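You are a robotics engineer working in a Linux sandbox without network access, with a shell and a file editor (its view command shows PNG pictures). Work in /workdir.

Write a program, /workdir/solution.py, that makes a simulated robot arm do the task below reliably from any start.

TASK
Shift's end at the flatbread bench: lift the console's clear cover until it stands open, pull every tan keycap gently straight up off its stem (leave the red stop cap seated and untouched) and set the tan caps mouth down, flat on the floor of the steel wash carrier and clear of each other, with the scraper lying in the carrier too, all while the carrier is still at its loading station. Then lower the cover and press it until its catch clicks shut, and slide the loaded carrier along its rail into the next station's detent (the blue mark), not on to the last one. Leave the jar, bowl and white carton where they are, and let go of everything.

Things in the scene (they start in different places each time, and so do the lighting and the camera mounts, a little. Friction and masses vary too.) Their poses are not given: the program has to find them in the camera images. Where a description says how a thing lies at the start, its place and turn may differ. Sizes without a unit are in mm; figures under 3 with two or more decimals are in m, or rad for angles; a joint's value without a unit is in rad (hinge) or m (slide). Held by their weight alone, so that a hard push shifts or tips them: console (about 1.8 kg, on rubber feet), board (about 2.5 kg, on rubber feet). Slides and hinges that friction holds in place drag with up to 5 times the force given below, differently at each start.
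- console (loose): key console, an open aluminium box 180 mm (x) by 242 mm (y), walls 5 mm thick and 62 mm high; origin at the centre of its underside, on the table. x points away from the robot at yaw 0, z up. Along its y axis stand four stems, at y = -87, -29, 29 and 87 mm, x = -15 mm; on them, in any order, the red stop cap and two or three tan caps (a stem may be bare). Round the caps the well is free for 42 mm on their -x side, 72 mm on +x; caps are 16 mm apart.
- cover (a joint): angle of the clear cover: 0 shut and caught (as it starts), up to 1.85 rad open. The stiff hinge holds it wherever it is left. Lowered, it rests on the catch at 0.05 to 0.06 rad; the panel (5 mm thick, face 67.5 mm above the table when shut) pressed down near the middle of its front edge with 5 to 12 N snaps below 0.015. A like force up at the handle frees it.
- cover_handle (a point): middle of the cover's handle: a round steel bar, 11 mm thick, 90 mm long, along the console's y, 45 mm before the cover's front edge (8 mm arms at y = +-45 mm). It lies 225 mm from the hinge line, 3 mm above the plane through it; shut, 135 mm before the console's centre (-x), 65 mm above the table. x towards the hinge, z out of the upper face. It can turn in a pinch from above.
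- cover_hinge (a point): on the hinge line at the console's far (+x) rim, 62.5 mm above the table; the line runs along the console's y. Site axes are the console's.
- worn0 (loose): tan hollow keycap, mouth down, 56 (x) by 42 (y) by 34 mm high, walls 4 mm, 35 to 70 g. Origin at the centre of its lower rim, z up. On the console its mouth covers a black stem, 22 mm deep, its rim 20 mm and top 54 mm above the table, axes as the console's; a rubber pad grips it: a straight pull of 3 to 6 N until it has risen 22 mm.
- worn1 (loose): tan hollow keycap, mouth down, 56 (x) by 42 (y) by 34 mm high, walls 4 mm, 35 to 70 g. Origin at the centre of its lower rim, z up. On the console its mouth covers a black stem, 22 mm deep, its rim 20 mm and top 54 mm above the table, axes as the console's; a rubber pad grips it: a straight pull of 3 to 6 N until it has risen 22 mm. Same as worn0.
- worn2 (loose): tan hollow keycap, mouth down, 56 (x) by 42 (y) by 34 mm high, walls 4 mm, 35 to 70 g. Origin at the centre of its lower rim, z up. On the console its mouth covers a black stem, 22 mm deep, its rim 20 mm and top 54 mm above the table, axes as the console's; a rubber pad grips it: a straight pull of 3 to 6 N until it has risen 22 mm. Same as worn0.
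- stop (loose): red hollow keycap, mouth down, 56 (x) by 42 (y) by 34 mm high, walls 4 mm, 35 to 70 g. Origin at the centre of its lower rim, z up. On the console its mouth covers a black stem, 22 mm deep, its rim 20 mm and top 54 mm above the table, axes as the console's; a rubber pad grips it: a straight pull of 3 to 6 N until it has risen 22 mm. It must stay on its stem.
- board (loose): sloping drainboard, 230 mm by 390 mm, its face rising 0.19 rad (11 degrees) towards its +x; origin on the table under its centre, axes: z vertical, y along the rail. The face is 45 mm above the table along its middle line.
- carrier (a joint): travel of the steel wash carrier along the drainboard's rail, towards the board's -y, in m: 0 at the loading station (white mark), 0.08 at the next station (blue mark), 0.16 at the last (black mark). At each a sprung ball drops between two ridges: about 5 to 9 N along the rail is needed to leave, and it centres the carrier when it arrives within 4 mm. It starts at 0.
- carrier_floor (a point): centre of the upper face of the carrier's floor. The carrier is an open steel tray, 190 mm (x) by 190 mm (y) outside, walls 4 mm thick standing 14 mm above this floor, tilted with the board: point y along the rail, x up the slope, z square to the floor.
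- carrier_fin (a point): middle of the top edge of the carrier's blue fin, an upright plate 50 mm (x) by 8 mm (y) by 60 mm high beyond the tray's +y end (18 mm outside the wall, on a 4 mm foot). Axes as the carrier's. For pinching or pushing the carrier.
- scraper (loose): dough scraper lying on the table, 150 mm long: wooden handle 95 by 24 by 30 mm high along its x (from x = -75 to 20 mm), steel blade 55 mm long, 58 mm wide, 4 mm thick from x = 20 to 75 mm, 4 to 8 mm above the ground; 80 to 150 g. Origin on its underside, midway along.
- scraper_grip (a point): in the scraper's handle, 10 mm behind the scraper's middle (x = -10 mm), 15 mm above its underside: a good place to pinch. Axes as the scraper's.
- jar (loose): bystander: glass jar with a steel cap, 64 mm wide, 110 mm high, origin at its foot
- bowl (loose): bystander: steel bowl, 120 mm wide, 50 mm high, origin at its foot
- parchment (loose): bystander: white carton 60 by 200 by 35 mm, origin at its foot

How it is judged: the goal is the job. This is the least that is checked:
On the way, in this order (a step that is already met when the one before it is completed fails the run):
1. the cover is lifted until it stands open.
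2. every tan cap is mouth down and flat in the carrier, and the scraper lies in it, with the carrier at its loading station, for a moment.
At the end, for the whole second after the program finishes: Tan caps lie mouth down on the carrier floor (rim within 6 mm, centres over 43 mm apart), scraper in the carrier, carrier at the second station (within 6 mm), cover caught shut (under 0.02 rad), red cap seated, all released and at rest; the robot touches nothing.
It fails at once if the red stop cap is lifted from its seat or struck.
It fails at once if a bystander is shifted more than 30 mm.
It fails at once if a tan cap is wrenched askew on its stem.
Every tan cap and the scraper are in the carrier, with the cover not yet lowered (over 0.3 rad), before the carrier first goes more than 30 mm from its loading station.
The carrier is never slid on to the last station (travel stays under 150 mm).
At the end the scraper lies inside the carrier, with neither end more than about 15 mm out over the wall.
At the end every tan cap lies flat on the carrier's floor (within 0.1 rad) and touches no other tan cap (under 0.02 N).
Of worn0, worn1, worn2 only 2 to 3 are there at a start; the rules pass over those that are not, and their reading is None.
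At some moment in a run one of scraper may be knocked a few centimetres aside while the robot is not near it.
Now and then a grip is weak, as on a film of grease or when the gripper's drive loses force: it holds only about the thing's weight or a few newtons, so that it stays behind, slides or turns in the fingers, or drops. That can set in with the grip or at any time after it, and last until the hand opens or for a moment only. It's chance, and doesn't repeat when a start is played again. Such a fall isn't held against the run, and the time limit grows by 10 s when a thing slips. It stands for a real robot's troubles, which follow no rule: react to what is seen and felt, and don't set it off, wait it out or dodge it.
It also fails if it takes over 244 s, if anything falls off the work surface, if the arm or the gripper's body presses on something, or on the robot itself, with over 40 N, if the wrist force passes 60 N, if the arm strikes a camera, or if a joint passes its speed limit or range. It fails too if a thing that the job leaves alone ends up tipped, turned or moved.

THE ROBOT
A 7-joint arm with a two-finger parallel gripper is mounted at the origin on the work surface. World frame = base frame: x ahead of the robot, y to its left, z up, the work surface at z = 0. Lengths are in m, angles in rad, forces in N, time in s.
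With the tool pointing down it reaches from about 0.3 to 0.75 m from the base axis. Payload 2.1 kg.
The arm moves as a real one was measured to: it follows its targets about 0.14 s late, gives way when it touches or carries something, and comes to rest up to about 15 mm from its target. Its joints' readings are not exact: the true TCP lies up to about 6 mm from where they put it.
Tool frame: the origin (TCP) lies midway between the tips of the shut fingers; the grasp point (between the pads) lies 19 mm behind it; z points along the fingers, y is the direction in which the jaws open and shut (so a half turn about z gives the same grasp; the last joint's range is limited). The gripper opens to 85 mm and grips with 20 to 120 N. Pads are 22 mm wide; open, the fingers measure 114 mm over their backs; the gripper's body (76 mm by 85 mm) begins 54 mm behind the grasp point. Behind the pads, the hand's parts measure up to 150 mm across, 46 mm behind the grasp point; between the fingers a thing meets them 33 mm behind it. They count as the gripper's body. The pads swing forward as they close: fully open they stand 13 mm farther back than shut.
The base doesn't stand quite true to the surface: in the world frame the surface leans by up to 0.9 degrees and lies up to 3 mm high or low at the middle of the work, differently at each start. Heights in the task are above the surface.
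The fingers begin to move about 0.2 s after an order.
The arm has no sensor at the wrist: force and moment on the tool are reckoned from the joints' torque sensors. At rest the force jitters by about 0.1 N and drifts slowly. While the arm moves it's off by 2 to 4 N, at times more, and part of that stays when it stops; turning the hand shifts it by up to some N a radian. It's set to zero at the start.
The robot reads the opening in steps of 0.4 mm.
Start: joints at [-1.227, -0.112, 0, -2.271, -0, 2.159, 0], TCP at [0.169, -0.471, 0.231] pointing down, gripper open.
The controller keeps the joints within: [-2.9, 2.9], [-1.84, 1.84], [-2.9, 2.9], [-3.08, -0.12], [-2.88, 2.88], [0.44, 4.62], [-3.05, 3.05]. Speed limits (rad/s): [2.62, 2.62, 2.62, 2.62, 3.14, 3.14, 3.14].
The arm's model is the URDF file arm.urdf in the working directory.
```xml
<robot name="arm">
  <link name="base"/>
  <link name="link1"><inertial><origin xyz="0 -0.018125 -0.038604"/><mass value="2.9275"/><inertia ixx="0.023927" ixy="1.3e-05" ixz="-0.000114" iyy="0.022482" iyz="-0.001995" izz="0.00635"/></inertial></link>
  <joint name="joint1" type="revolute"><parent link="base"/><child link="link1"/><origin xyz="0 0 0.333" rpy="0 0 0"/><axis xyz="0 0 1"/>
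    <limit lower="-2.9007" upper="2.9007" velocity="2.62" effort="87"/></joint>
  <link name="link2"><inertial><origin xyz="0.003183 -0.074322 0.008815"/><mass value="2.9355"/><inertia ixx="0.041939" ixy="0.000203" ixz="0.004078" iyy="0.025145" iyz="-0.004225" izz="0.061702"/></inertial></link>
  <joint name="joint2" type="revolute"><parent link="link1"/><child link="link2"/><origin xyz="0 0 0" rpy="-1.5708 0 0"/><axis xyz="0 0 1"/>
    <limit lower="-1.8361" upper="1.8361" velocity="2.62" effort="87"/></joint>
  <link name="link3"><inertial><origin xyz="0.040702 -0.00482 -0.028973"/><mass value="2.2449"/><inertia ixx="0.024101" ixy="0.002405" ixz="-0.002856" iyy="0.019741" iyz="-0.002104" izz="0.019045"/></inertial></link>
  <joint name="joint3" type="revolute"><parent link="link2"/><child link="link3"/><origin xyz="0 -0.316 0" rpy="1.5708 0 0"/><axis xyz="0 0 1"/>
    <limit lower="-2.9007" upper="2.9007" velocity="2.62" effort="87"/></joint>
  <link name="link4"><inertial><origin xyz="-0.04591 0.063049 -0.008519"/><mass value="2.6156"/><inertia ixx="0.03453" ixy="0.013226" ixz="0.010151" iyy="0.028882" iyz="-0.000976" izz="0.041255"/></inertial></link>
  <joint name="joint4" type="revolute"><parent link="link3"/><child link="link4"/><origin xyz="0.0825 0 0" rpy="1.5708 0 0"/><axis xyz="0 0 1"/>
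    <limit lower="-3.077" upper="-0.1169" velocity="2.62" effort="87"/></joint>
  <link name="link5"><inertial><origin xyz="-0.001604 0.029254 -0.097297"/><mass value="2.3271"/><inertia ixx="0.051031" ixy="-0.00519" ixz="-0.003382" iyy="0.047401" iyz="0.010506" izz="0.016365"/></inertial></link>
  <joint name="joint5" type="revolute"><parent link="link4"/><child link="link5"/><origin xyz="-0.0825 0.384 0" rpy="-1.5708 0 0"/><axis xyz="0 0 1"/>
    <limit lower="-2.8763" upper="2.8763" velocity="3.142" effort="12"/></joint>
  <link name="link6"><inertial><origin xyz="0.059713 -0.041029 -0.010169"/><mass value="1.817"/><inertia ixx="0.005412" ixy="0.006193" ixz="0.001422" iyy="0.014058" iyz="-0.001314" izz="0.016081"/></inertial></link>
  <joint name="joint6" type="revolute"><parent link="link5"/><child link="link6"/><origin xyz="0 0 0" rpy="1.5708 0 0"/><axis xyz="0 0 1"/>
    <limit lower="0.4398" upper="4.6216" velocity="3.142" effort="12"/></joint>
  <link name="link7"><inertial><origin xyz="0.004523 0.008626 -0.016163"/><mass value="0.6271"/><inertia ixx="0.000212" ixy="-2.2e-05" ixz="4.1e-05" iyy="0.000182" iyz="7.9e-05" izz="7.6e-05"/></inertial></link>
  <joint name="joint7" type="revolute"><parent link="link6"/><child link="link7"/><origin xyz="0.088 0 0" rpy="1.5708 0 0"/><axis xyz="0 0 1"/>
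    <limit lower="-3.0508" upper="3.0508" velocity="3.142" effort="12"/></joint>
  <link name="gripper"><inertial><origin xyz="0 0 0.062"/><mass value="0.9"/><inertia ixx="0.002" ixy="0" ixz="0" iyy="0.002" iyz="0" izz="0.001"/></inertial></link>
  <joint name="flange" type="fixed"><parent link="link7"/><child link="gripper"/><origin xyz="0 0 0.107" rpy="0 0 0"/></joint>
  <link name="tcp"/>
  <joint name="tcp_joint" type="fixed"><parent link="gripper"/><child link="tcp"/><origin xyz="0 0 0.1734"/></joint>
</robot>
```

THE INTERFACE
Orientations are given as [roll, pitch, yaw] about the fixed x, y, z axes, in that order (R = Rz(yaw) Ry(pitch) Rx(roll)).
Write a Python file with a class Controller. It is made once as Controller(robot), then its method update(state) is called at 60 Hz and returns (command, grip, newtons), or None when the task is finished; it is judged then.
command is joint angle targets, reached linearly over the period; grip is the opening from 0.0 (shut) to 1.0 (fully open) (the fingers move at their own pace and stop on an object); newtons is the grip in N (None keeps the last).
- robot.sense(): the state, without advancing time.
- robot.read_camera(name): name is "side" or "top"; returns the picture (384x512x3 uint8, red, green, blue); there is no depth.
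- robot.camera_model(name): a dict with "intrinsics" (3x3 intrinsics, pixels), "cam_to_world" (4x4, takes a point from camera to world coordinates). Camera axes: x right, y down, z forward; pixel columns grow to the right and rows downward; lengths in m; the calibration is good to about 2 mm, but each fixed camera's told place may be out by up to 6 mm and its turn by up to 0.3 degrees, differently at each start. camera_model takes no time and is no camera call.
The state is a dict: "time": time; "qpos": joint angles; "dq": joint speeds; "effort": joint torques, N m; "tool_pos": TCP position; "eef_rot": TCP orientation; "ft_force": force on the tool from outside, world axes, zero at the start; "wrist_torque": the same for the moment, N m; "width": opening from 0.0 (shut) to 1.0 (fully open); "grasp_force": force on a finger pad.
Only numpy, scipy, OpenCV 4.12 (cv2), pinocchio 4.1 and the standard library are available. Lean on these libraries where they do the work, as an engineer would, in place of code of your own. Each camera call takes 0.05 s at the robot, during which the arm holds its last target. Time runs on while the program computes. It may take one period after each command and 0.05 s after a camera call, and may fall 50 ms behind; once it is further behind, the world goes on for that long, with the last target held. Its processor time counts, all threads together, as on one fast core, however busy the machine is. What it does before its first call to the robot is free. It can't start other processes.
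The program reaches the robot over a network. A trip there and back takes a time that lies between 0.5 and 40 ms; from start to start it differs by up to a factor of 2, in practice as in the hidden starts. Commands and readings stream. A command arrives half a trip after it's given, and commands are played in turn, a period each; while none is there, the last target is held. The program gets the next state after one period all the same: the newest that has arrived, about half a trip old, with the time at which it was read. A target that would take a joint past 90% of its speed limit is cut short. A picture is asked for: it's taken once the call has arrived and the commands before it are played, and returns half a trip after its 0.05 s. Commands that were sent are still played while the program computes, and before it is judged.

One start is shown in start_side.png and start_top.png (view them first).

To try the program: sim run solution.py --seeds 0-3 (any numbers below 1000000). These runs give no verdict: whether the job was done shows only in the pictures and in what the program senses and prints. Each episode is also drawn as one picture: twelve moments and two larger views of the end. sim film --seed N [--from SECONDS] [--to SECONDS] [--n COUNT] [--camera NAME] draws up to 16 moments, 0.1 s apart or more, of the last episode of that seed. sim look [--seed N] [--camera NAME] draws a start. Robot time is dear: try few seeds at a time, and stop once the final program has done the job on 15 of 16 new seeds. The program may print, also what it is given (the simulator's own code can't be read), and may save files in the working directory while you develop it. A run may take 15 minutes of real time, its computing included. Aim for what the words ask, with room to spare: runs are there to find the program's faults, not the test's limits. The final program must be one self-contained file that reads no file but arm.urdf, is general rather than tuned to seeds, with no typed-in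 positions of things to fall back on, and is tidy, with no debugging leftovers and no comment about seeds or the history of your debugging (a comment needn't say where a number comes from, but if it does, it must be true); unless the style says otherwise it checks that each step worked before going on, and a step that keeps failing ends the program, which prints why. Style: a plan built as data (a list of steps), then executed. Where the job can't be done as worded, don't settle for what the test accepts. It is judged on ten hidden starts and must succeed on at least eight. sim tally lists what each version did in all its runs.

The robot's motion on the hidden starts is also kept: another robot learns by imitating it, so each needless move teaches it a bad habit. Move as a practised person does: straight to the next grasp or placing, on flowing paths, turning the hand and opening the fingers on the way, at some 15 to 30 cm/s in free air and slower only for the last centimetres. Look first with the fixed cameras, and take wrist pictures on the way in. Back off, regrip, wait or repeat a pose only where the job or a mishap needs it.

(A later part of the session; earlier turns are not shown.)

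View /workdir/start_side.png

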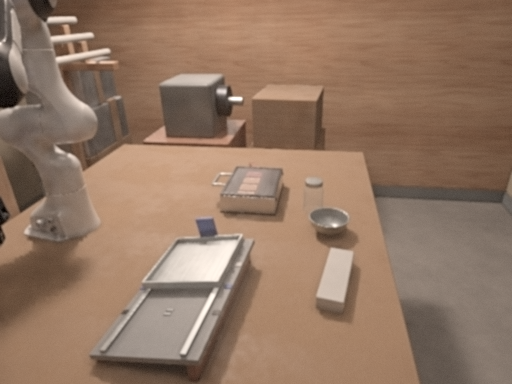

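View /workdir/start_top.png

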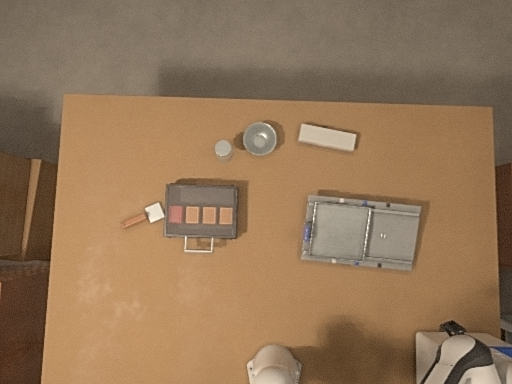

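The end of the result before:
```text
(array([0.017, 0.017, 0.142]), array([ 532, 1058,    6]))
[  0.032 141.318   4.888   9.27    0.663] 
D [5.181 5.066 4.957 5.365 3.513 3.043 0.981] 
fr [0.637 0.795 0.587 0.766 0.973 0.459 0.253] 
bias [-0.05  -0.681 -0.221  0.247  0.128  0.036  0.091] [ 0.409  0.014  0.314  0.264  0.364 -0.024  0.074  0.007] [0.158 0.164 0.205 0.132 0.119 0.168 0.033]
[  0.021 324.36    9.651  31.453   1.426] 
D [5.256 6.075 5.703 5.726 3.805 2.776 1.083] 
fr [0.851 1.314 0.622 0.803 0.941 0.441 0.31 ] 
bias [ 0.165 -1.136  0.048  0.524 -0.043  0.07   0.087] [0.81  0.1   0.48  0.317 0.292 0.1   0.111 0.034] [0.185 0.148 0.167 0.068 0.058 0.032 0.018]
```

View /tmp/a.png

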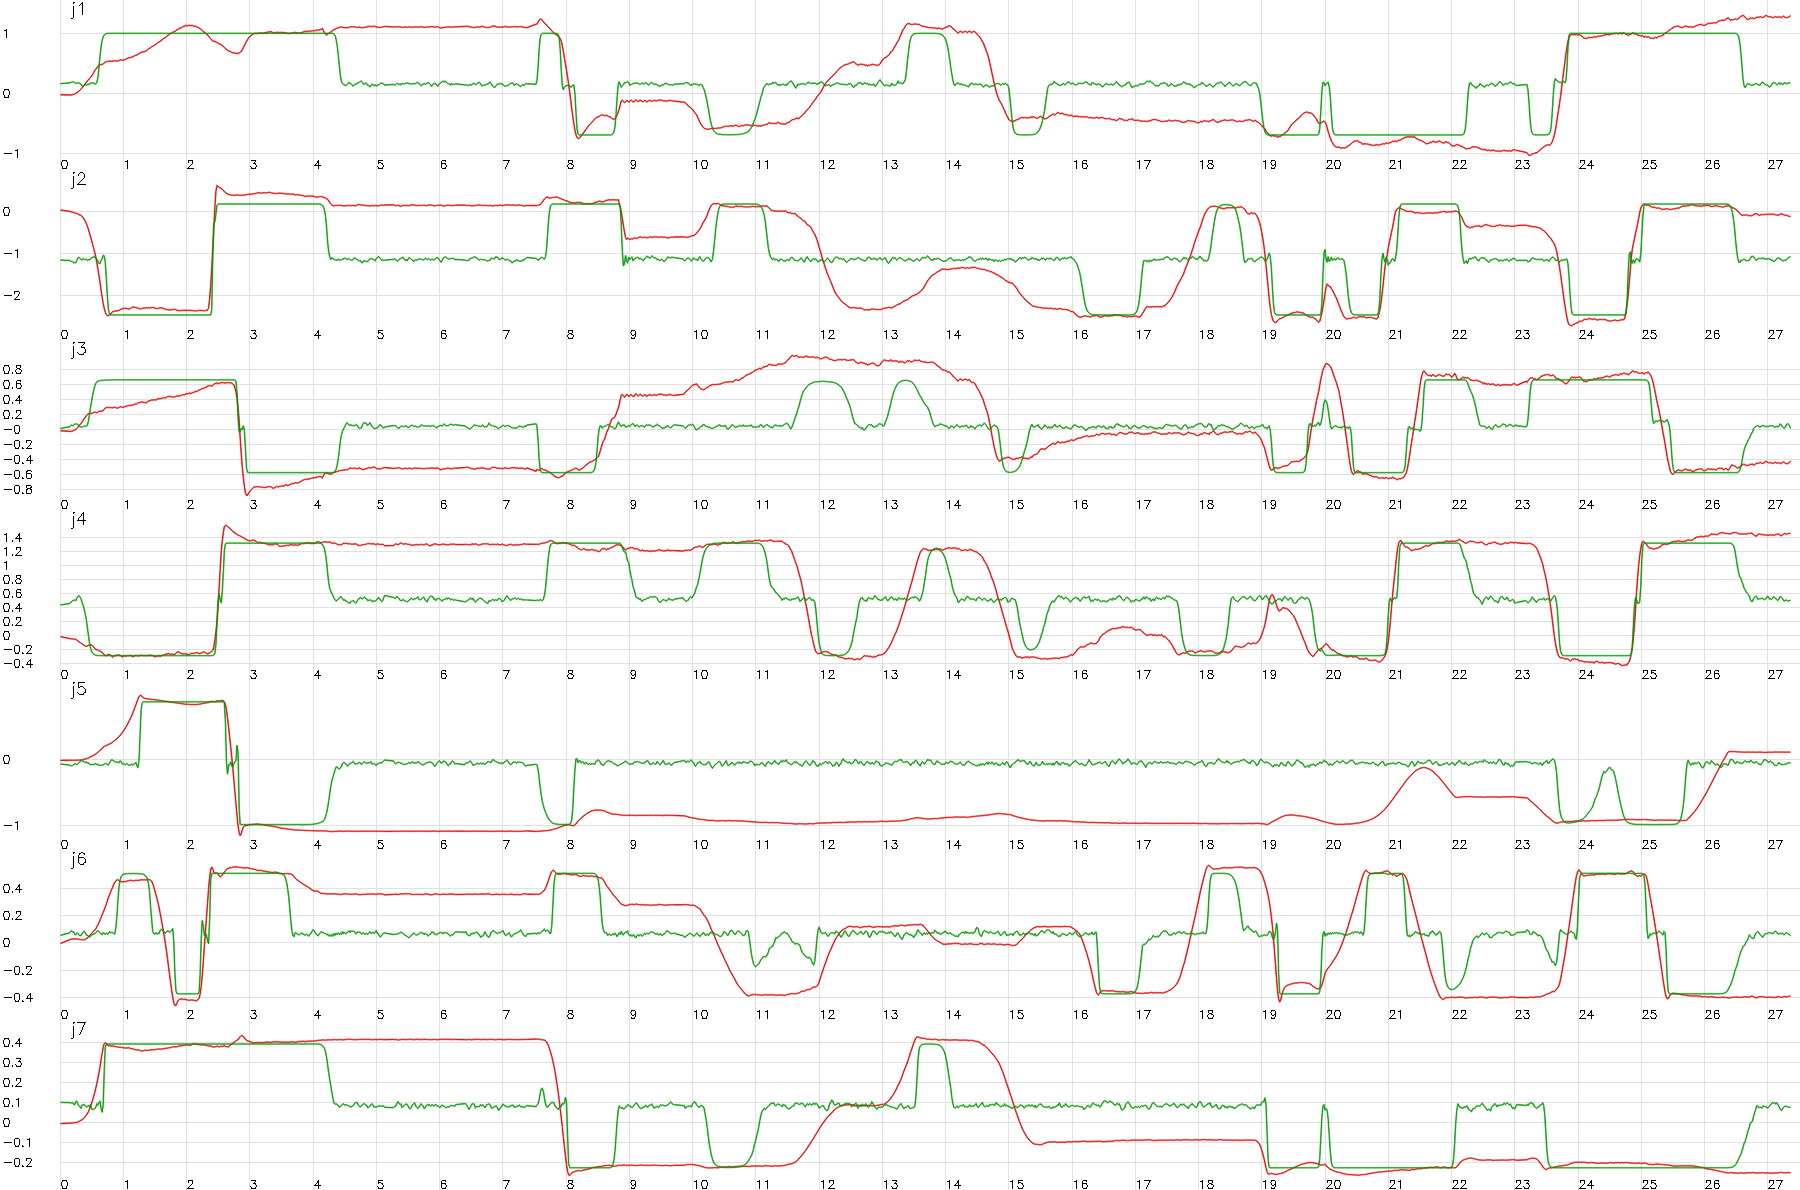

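```bash
cd /workdir; cat > dev/feat.py <<'E'
import pickle,cv2,numpy as np
rows=[]
for s in (0,5,8,11,14,19):
    d=pickle.load(open(f'data/s{s}.pkl','rb'))
    im=np.mean(d['top']['im'][:2],0)[150:275,120:420].astype(np.float32)
    l=np.log(im+4)
    warm=l[...,0]-l[...,2]; red=l[...,0]-2*l[...,1]+l[...,2]
    f=lambda a,lo,hi:cv2.cvtColor(np.clip((a-lo)/(hi-lo)*255,0,255).astype(np.uint8),cv2.COLOR_GRAY2BGR)
    print(s,np.median(im,(0,1)),np.median(warm),np.median(red))
    rows.append(cv2.resize(np.hstack([im[...,::-1].astype(np.uint8),f(warm,-.2,1.1),f(red,-.3,.4)]),None,fx=2.2,fy=2.2,interpolation=cv2.INTER_CUBIC))
cv2.imwrite('/tmp/a.png',np.vstack(rows))
E
python3 dev/feat.py
```

View /tmp/a.png

```text
0 [171.5 133.5  97. ] 0.62383556 -0.05632162
5 [146.5 116.5  84. ] 0.6099968 -0.13539886
8 [146.5 110.5  77.5] 0.64633703 -0.091361046
11 [168.  129.5  92.5] 0.6424017 -0.09147167
14 [143.5 112.   80. ] 0.5914631 -0.06896114
19 [147.5 115.5  81.5] 0.5798187 -0.09568071
```

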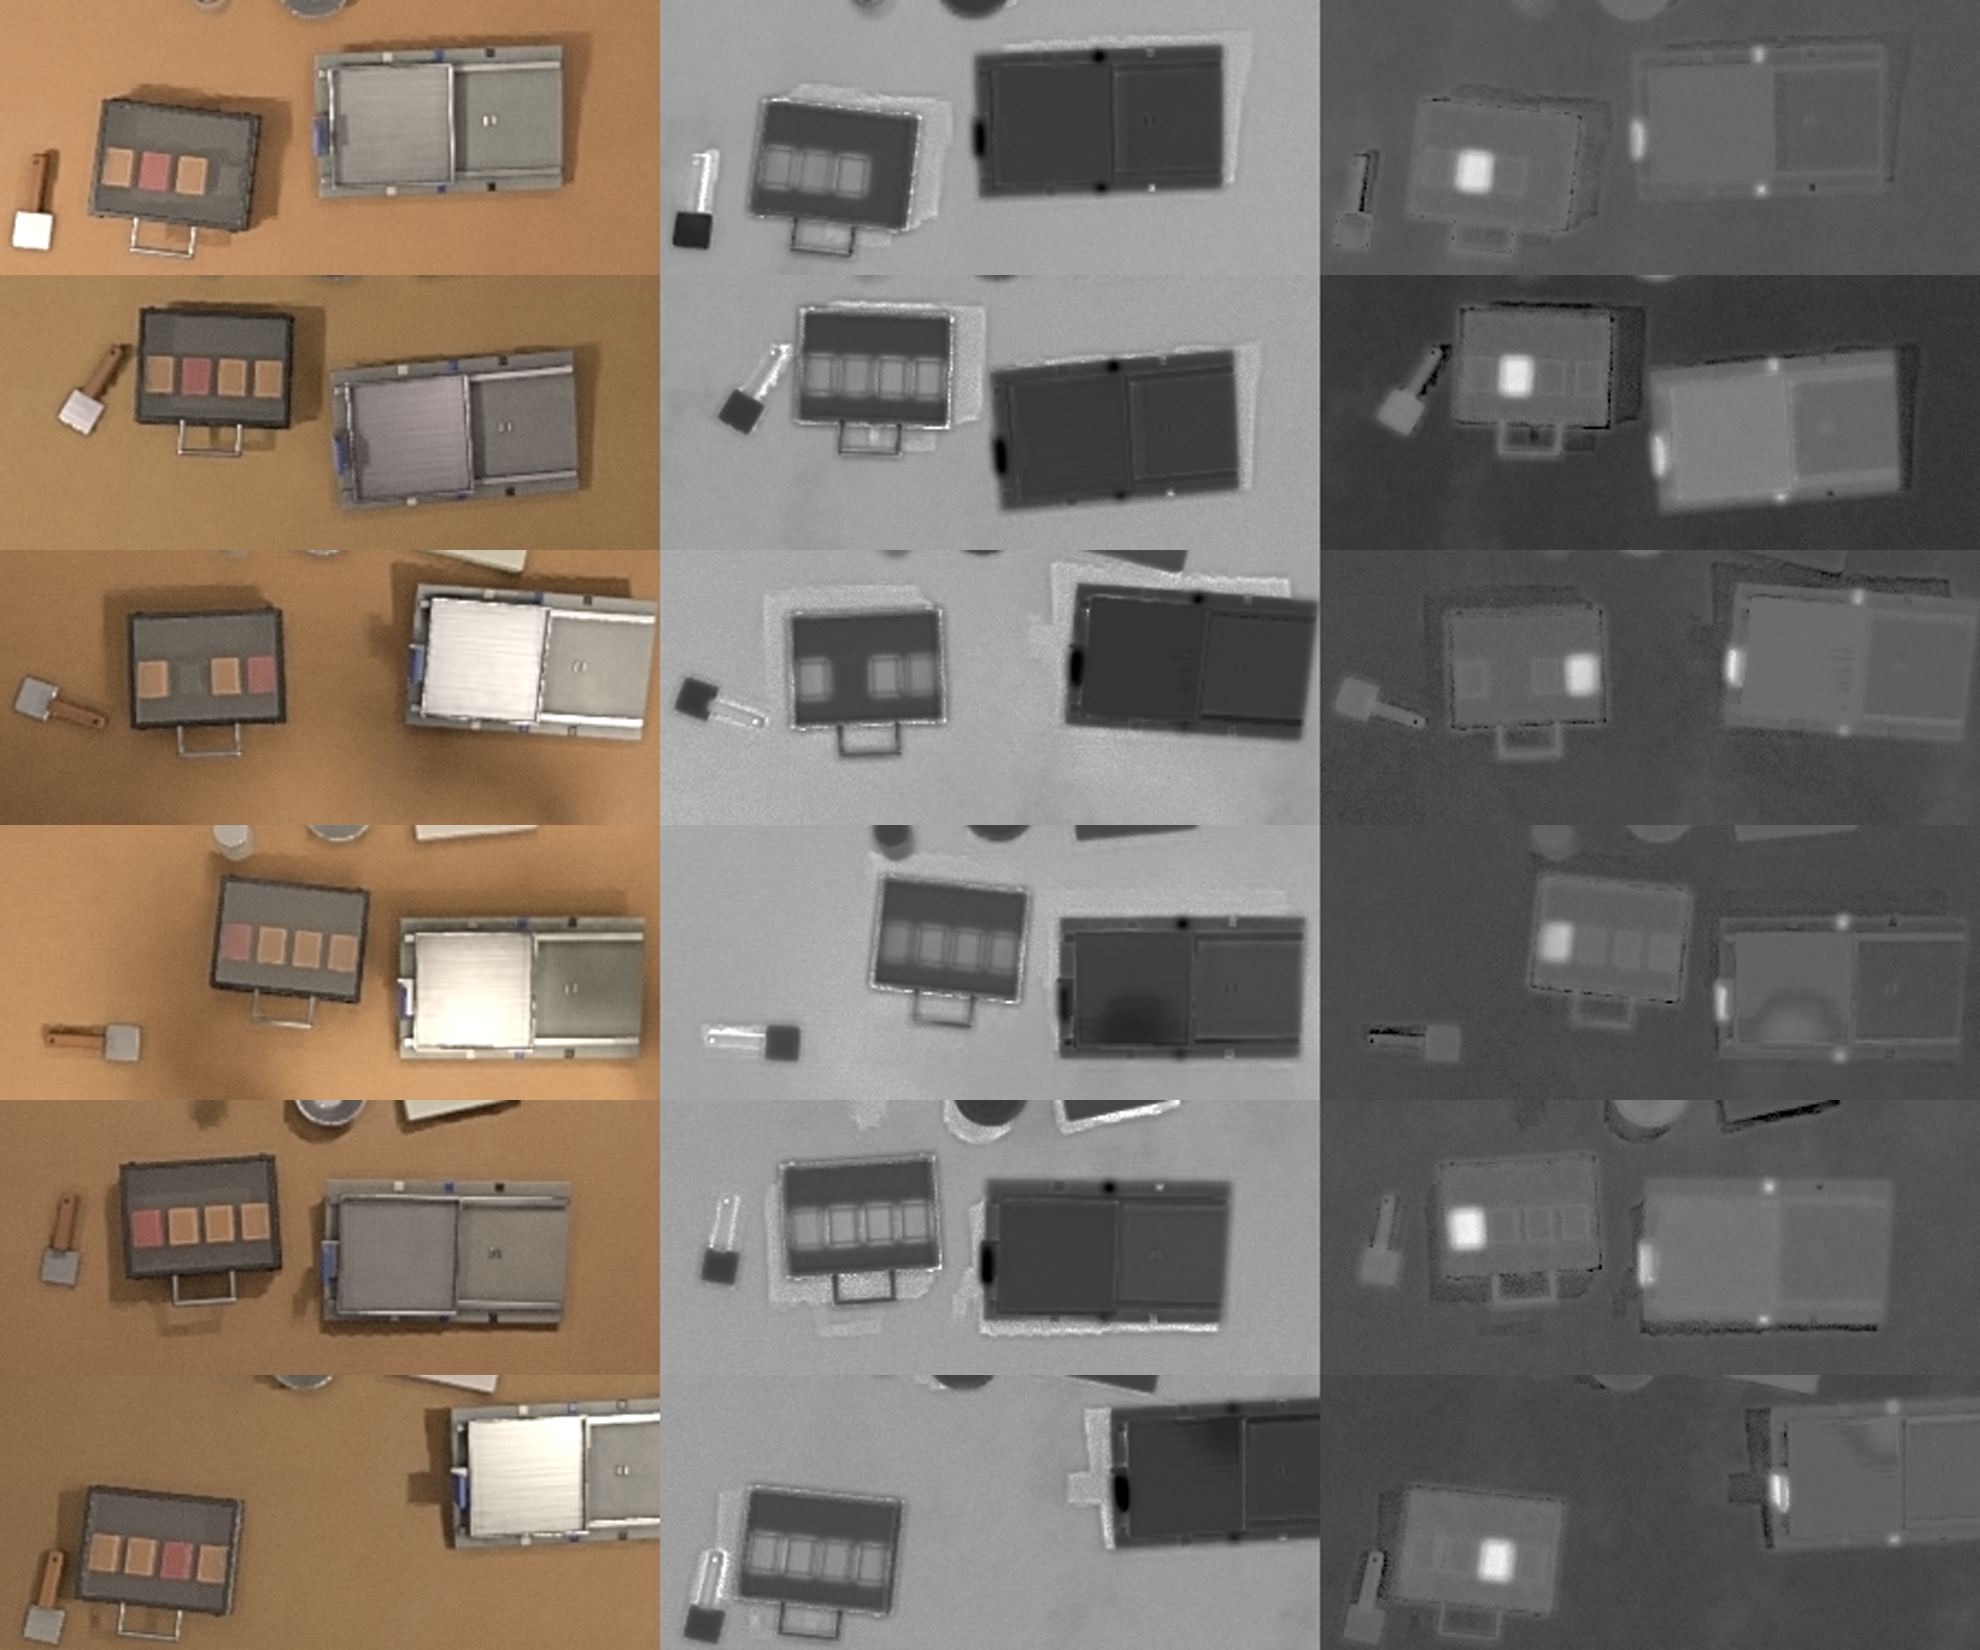

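```bash
cd /workdir; cat > dev/vis.py <<'E'
import numpy as np, cv2
from scipy.optimize import minimize
from scipy.spatial.transform import Rotation
cv2.setNumThreads(1)
SLOPE=0.19
STEMS=[(-0.015,y) for y in (-0.087,-0.029,0.029,0.087)]
def rot(axis, angle):
    return cv2.Rodrigues(np.eye(3)["xyz".index(axis)] * angle)[0]
class Frame:
    def __init__(self, p, R=np.eye(3)):
        self.p, self.R = np.array(p, float), R
    def __call__(self, *local):
        return np.asarray(local[0] if len(local) == 1 else local, float) @ self.R.T + self.p
    def local(self, point):
        return (point - self.p) @ self.R
    def moved(self, x=0, y=0, z=0, yaw=0):
        return Frame(self(x, y, z), self.R @ rot("z", yaw))
    @property
    def yaw(self): return np.arctan2(self.R[1,0],self.R[0,0])
TABLE=Frame((0,0,0))
def face_of(board): return Frame(board(0,0,.045), board.R@rot('y',-SLOPE))
def edges(x0,x1,y0,y1,z,gap=0.003,n=10):
    u=np.linspace(.12,.88,n)
    xs,ys=x0+u*(x1-x0),y0+u*(y1-y0)
    def ring(g):
        return [np.stack(np.broadcast_arrays(x,y,z),-1) for x,y in ((x0-g,ys),(x1+g,ys),(xs,y0-g),(xs,y1+g))]
    return np.array([ring(-gap),ring(gap)])
class View:
    CELL=.005
    def __init__(self,pics,cam):
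        self.K=np.array(cam['intrinsics']);T=np.array(cam['cam_to_world']);self.cam=Frame(T[:3,3],T[:3,:3])
        self.rgb=cv2.GaussianBlur(np.mean(pics,0,dtype=np.float32),(0,0),.6)
        r,g,b=cv2.split(self.rgb)
        self.warm=np.log((r+4)/(b+4));self.red=np.log((r+4)*(b+4)/(g+4)**2)
        self.grey=np.clip((.5-self.warm)/.25,0,1)
        self.tint=r-b
    def project(self,pts):
        c=self.cam.local(pts)@self.K.T
        return c[...,:2]/c[...,2:]
    def sample(self,img,pts):
        uv=self.project(pts).astype(np.float32)
        out=cv2.remap(img,uv.reshape(-1,uv.shape[-2],2),None,cv2.INTER_LINEAR,borderMode=cv2.BORDER_REPLICATE)
        return out.reshape(uv.shape[:-1]+img.shape[2:])
    def contrast(self,img,pts):
        a,b=self.sample(img,pts).mean(2)
        return a-b
GRID=np.stack(np.meshgrid(np.arange(.1,.95,.005),np.arange(-.7,.8,.005),[0.],indexing='ij'),-1)[:,:,0]
def template(patches,yaw):
    half=int(max(np.hypot(max(abs(p[0]),abs(p[1])),max(abs(p[2]),abs(p[3]))) for p in patches)/.005)+1
    c=np.arange(-half,half+1)*.005
    gx,gy=np.meshgrid(c,c,indexing='ij')
    x,y=gx*np.cos(yaw)+gy*np.sin(yaw),gy*np.cos(yaw)-gx*np.sin(yaw)
    t=np.zeros(x.shape,np.float32)
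    for x0,x1,y0,y1,w in patches: t[(x>x0)&(x<x1)&(y>y0)&(y<y1)]=w
    t[t>0]/=t[t>0].sum();t[t<0]/=-t[t<0].sum()
    return t
def match(plan,patches,yaws):
    return np.array([cv2.filter2D(plan,-1,template(patches,a),borderType=cv2.BORDER_CONSTANT) for a in yaws])
def peak(scores,yaws):
    k,i,j=np.unravel_index(scores.argmax(),scores.shape)
    return TABLE.moved(*GRID[i,j],yaws[k])
def refine(score,frame,radius):
    mv=lambda v:frame.moved(v[0],v[1],0,v[2]/radius)
    r=minimize(lambda v:-score(mv(v)),np.zeros(3),method='Nelder-Mead',options=dict(initial_simplex=np.vstack([np.zeros(3),.003*np.eye(3)]),xatol=2e-4,fatol=np.inf))
    return mv(r.x),-r.fun
YAWS=np.arange(-.5,.51,.05)
def find_board(v):
    plan=v.sample(v.grey,GRID+(0,0,.045))
    f=peak(match(plan,[(-.135,.135,-.215,.215,-1),(-.113,.113,-.195,.195,1)],YAWS),YAWS)
    for gap in (.007,.004):
        e=edges(-.115,.115,-.195,.195,0,gap,24)
        f,s=refine(lambda f:-v.contrast(v.tint,face_of(f)(e)).mean(),f,.2)
    return f,s
def inside(frame,pts,hx,hy):
    l=np.abs(frame.local(pts));return (l[...,0]<hx)&(l[...,1]<hy)
def find_console(v,board):
    plan=v.sample(v.grey,GRID+(0,0,.06));plan[inside(board,GRID,.125,.205)]=0
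    f=peak(match(plan,[(-.11,.11,-.14,.14,-1),(-.09,.09,-.121,.121,1),(-.045,.015,-.11,.11,0)],YAWS),YAWS)
    rim=edges(-.09,.09,-.121,.121,.065,.006,16)
    f,s=refine(lambda f:-v.contrast(v.tint,f(rim)).mean(),f,.12)
    f0=f
    kinds=stem_kinds(v,f)
    e=np.concatenate([edges(x-.028,x+.028,y-.021,y+.021,.054) for (x,y),k in zip(STEMS,kinds) if k!='bare'],1)
    R=np.ascontiguousarray(v.rgb[...,0])
    f,s=refine(lambda f:v.contrast(R,f(e)).mean(),f,.1)
    return f,s,kinds,f0
def stem_kinds(v,f):
    pts=f(np.array([edges(x-.02,x+.02,y-.015,y+.015,.054,.008)[0].reshape(-1,3) for x,y in STEMS]))
    warm,red=v.sample(v.warm,pts).mean(1),v.sample(v.red,pts).mean(1)
    v.dbg=(warm.round(2),red.round(2))
    return ['red' if i==red.argmax() else 'tan' if w>.35 else 'bare' for i,w in enumerate(warm)]
BLADE=edges(.02,.075,-.029,.029,.008,.004)
WOOD=edges(-.075,.02,-.012,.012,.03,.004)
def scraper_score(v,f):
    blade=-v.contrast(v.tint,f(BLADE)).mean()
    wood=v.contrast(v.rgb,f(WOOD))
    n=np.linalg.norm(wood,axis=1)
    return blade+ (np.sqrt(n[2]*n[3])+.3*n[0])*.7
def find_scraper(v,board,console):
    plan=v.sample(v.grey,GRID+(0,0,.008))
    yaws=np.arange(0,np.pi/2,np.pi/16)
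    sc=match(plan,[(-.045,.045,-.045,.045,-1),(-.028,.028,-.028,.028,1)],yaws)
    r=np.hypot(GRID[...,0],GRID[...,1])
    sc[:,inside(board,GRID,.125,.205)|inside(console,GRID,.1,.13)|(r>.85)|(r<.25)]=0
    out=[]
    for _ in range(3):
        b=peak(sc,yaws);top=sc.max();sc[:,inside(b,GRID,.05,.05)]=0
        if out and top<.5: break
        for k in range(4):
            f=b.moved(yaw=k*np.pi/2).moved(x=-.0475)
            out.append(refine(lambda f:scraper_score(v,f),f,.06)+(top,))
    out.sort(key=lambda o:-o[1])
    v.dbg=[(round(o[1]),round(float(o[2]),2)) for o in out]
    return out[0][:2]
E
cat > dev/tvis.py <<'E'
import sys;sys.path.insert(0,'dev')
from vis import *;import pickle,time
np.set_printoptions(precision=3,suppress=True)
ims=[];avg=0;avgs=0;avgc=0
def draw(im,v,pts,col,S,o):
    for p in v.project(pts).reshape(-1,2): cv2.circle(im,tuple((((p-o+.5)*S-.5)*16).astype(int)),10,col,-1,cv2.LINE_AA,4)
for s in range(24):
    d=pickle.load(open(f'data/s{s}.pkl','rb'));t=time.process_time()
    v=View(d['top']['im'][:2],d['top']['m'])
    b,sb=find_board(v);c,sc,k,c0=find_console(v,b);dk=v.dbg;f,sf=find_scraper(v,b,c)
    print(s,'%.2f'%(time.process_time()-t),b.p[:2],'%.2f %d'%(b.yaw,sb),c.p[:2],'%.2f %d'%(c.yaw,sc),(c.local(c0.p)[:2]*1e3).round(1),'%.3f'%(c.yaw-c0.yaw),*dk,f.p[:2],v.dbg[:5])
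    S=3;o=np.array([110,150]);im=cv2.resize(d['top']['im'][0][150:285,110:290,::-1],None,fx=S,fy=S,interpolation=cv2.INTER_CUBIC)
    draw(im,v,f(edges(.02,.075,-.029,.029,.008,0)),(0,255,0),S,o);draw(im,v,f(edges(-.075,.02,-.012,.012,.03,0)),(0,255,0),S,o)
    for x,y in STEMS: draw(im,v,c(edges(x-.028,x+.028,y-.021,y+.021,.054,0,5)),(255,255,0),S,o)
    draw(im,v,c(edges(-.135,-.09,-.045,.045,.065,0,5)),(255,0,0),S,o)
    ims.append(im)
    g=np.stack(np.meshgrid(np.arange(.14,-.14,-.0005),np.arange(.24,-.22,-.0005),[0.],indexing='ij'),-1)[:,:,0]
    avg=avg+v.sample(v.rgb,face_of(b)(g+(0,0,.01)))/24
cv2.imwrite('/tmp/a.png',np.vstack([np.hstack(ims[r*4:r*4+4]) for r in range(6)]))
cv2.imwrite('/tmp/b.png',avg[...,::-1])
E
python3 dev/tvis.py
```

View /tmp/a.png

View /tmp/b.png

```text
0 0.92 [ 0.554 -0.15 ] 0.02 25 [0.491 0.268] -0.12 48 [-0.9 -0.7] 0.003 [0.15 0.52 0.49 0.49] [-0.03 -0.01  0.32 -0.  ] [0.434 0.499] [(86, 0.86), (51, 0.86), (49, 0.86), (49, 0.86), (40, 0.65)]
1 0.86 [ 0.454 -0.129] -0.02 25 [0.504 0.296] 0.11 52 [-2.  -2.4] 0.004 [0.53 0.54 0.15 0.49] [-0.03 -0.03 -0.05  0.29] [0.513 0.493] [(65, 0.88), (43, 0.88), (36, 0.65), (32, 0.77), (29, 0.88)]
2 0.90 [ 0.464 -0.355] 0.08 20 [0.61  0.189] -0.10 41 [-3.  -0.8] -0.003 [0.55 0.17 0.57 0.52] [ 0.35 -0.02 -0.01 -0.  ] [0.494 0.44 ] [(44, 0.89), (30, 0.79), (22, 0.79), (21, 0.89), (21, 0.89)]
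3 0.86 [ 0.54  -0.304] -0.04 21 [0.474 0.264] 0.02 52 [-1.4 -1.6] 0.002 [0.49 0.52 0.53 0.51] [ 0.33 -0.01 -0.01 -0.01] [0.454 0.531] [(59, 0.88), (24, 0.79), (23, 0.79), (23, 0.88), (21, 0.61)]
4 0.88 [ 0.663 -0.253] 0.03 20 [0.562 0.159] -0.11 46 [-2.5  1.2] -0.003 [0.13 0.45 0.51 0.53] [-0.06  0.25 -0.03 -0.03] [0.466 0.444] [(79, 0.85), (36, 0.52), (32, 0.68), (29, 0.52), (27, 0.85)]
5 0.88 [ 0.485 -0.175] 0.06 22 [0.592 0.209] -0.06 45 [-2.4 -1.2] -0.005 [0.54 0.54 0.51 0.51] [-0.02 -0.03  0.33 -0.02] [0.57  0.406] [(57, 0.88), (33, 0.77), (32, 0.77), (24, 0.88), (23, 0.88)]
6 0.82 [ 0.662 -0.168] -0.06 15 [0.561 0.197] -0.03 47 [-1.6 -1.4] 0.002 [0.53 0.57 0.57 0.57] [ 0.29 -0.03 -0.03 -0.03] [0.436 0.425] [(53, 0.87), (22, 0.87), (22, 0.75), (22, 0.87), (22, 0.87)]
7 0.90 [ 0.669 -0.235] -0.09 22 [0.5   0.284] -0.06 52 [-1.8 -2. ] 0.001 [0.5  0.51 0.51 0.48] [0.02 0.02 0.02 0.38] [0.438 0.513] [(42, 0.87), (30, 0.52), (25, 0.74), (25, 0.87), (22, 0.87)]
8 0.86 [ 0.574 -0.314] -0.05 21 [0.555 0.209] 0.07 38 [-2.  -0.5] -0.005 [0.46 0.52 0.16 0.52] [ 0.27 -0.02 -0.03 -0.02] [0.483 0.446] [(41, 0.84), (39, 0.76), (23, 0.76), (23, 0.84), (22, 0.84)]
9 0.88 [ 0.588 -0.278] 0.09 20 [0.557 0.115] 0.07 47 [-1.1 -0.5] -0.004 [0.59 0.6  0.57 0.56] [-0.03 -0.03  0.33 -0.02] [0.469 0.517] [(63, 0.9), (41, 0.78), (34, 0.9), (34, 0.78), (33, 0.9)]
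10 0.88 [ 0.616 -0.344] -0.05 20 [0.581 0.201] -0.08 44 [-1.9 -0.5] 0.006 [0.16 0.54 0.54 0.5 ] [-0.01 -0.   -0.    0.32] [0.479 0.435] [(75, 0.87), (29, 0.71), (25, 0.71), (23, 0.87), (23, 0.87)]
11 0.87 [ 0.478 -0.263] -0.00 22 [0.563 0.106] -0.11 33 [-2.5  0.4] 0.001 [0.44 0.46 0.46 0.42] [-0.01 -0.01 -0.01  0.2 ] [0.395 0.436] [(61, 0.87), (26, 0.74), (25, 0.87), (24, 0.87), (24, 0.74)]
12 0.85 [ 0.608 -0.202] 0.08 25 [0.574 0.213] -0.08 44 [-2.9 -0.6] 0.002 [0.49 0.5  0.11 0.51] [-0.01  0.34 -0.04 -0.01] [0.541 0.451] [(44, 0.86), (31, 0.75), (28, 0.64), (26, 0.75), (26, 0.75)]
13 0.86 [ 0.543 -0.231] 0.00 20 [0.578 0.188] -0.06 41 [-2.  -0.9] -0.001 [0.51 0.51 0.5  0.44] [-0.01 -0.02 -0.01  0.25] [0.446 0.424] [(62, 0.81), (36, 0.81), (34, 0.81), (33, 0.81), (21, 0.66)]
14 0.88 [ 0.485 -0.162] 0.00 17 [0.536 0.231] 0.09 45 [-2.3 -1.1] -0.002 [0.55 0.58 0.58 0.55] [-0.01 -0.01 -0.01  0.36] [0.494 0.462] [(44, 0.86), (31, 0.78), (27, 0.86), (21, 0.86), (20, 0.86)]
15 0.87 [ 0.488 -0.272] 0.09 22 [0.55  0.096] -0.11 48 [-2.3  0.3] 0.001 [0.48 0.5  0.5  0.49] [-0.01 -0.02 -0.02  0.3 ] [0.419 0.506] [(50, 0.86), (34, 0.76), (22, 0.86), (22, 0.76), (21, 0.86)]
16 0.86 [ 0.499 -0.329] -0.02 25 [0.545 0.144] -0.04 47 [-2.2  0.3] 0.005 [0.5  0.52 0.54 0.53] [-0.02  0.34 -0.03 -0.03] [0.477 0.463] [(56, 0.85), (36, 0.76), (32, 0.76), (25, 0.85), (24, 0.85)]
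17 0.90 [ 0.468 -0.286] 0.01 18 [0.586 0.073] -0.03 45 [-1.5 -1.7] -0.007 [0.51 0.49 0.51 0.15] [ 0.01  0.35  0.01 -0.  ] [0.4   0.406] [(44, 0.8), (33, 0.8), (31, 0.8), (30, 0.8), (27, 0.61)]
18 0.89 [ 0.621 -0.245] 0.05 22 [0.542 0.144] -0.10 52 [-1.7 -0.6] 0.003 [0.52 0.51 0.55 0.54] [-0.02  0.33 -0.03 -0.03] [0.527 0.483] [(44, 0.83), (28, 0.74), (27, 0.74), (26, 0.83), (26, 0.83)]
19 0.89 [ 0.602 -0.369] 0.06 21 [0.478 0.295] -0.10 39 [-0.9 -3. ] -0.001 [0.5  0.52 0.54 0.54] [-0.    0.34 -0.01 -0.01] [0.398 0.479] [(78, 0.85), (36, 0.65), (26, 0.65), (21, 0.74), (20, 0.74)]
20 0.90 [ 0.506 -0.229] 0.00 15 [0.581 0.163] 0.00 43 [-1.9 -0.4] -0.006 [0.44 0.5  0.5  0.1 ] [ 0.32  0.    0.01 -0.02] [0.443 0.336] [(32, 0.85), (26, 0.7), (23, 0.85), (23, 0.7), (22, 0.57)]
21 0.88 [ 0.453 -0.325] -0.10 18 [0.552 0.308] -0.10 43 [-1.3 -1.3] 0.002 [0.52 0.55 0.22 0.56] [ 0.28 -0.02 -0.03 -0.02] [0.437 0.524] [(44, 0.8), (23, 0.64), (22, 0.8), (20, 0.8), (20, 0.8)]
22 0.83 [ 0.693 -0.141] -0.09 20 [0.511 0.226] 0.03 52 [-1.6 -1.5] -0.007 [0.49 0.12 0.52 0.46] [0.01 0.   0.01 0.34] [0.53  0.471] [(56, 0.8), (40, 0.71), (37, 0.8), (30, 0.71), (26, 0.8)]
23 0.88 [ 0.482 -0.261] 0.06 21 [0.577 0.157] -0.10 48 [-2.6 -0.4] 0.002 [0.54 0.53 0.56 0.16] [-0.02  0.33 -0.03 -0.03] [0.786 0.171] [(53, 0.8), (47, 0.89), (36, 0.8), (33, 0.89), (23, 0.8)]
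[ WARN:0@23.576] global loadsave.cpp:1063 imwrite_ Unsupported depth image for selected encoder is fallbacked to CV_8U.
```

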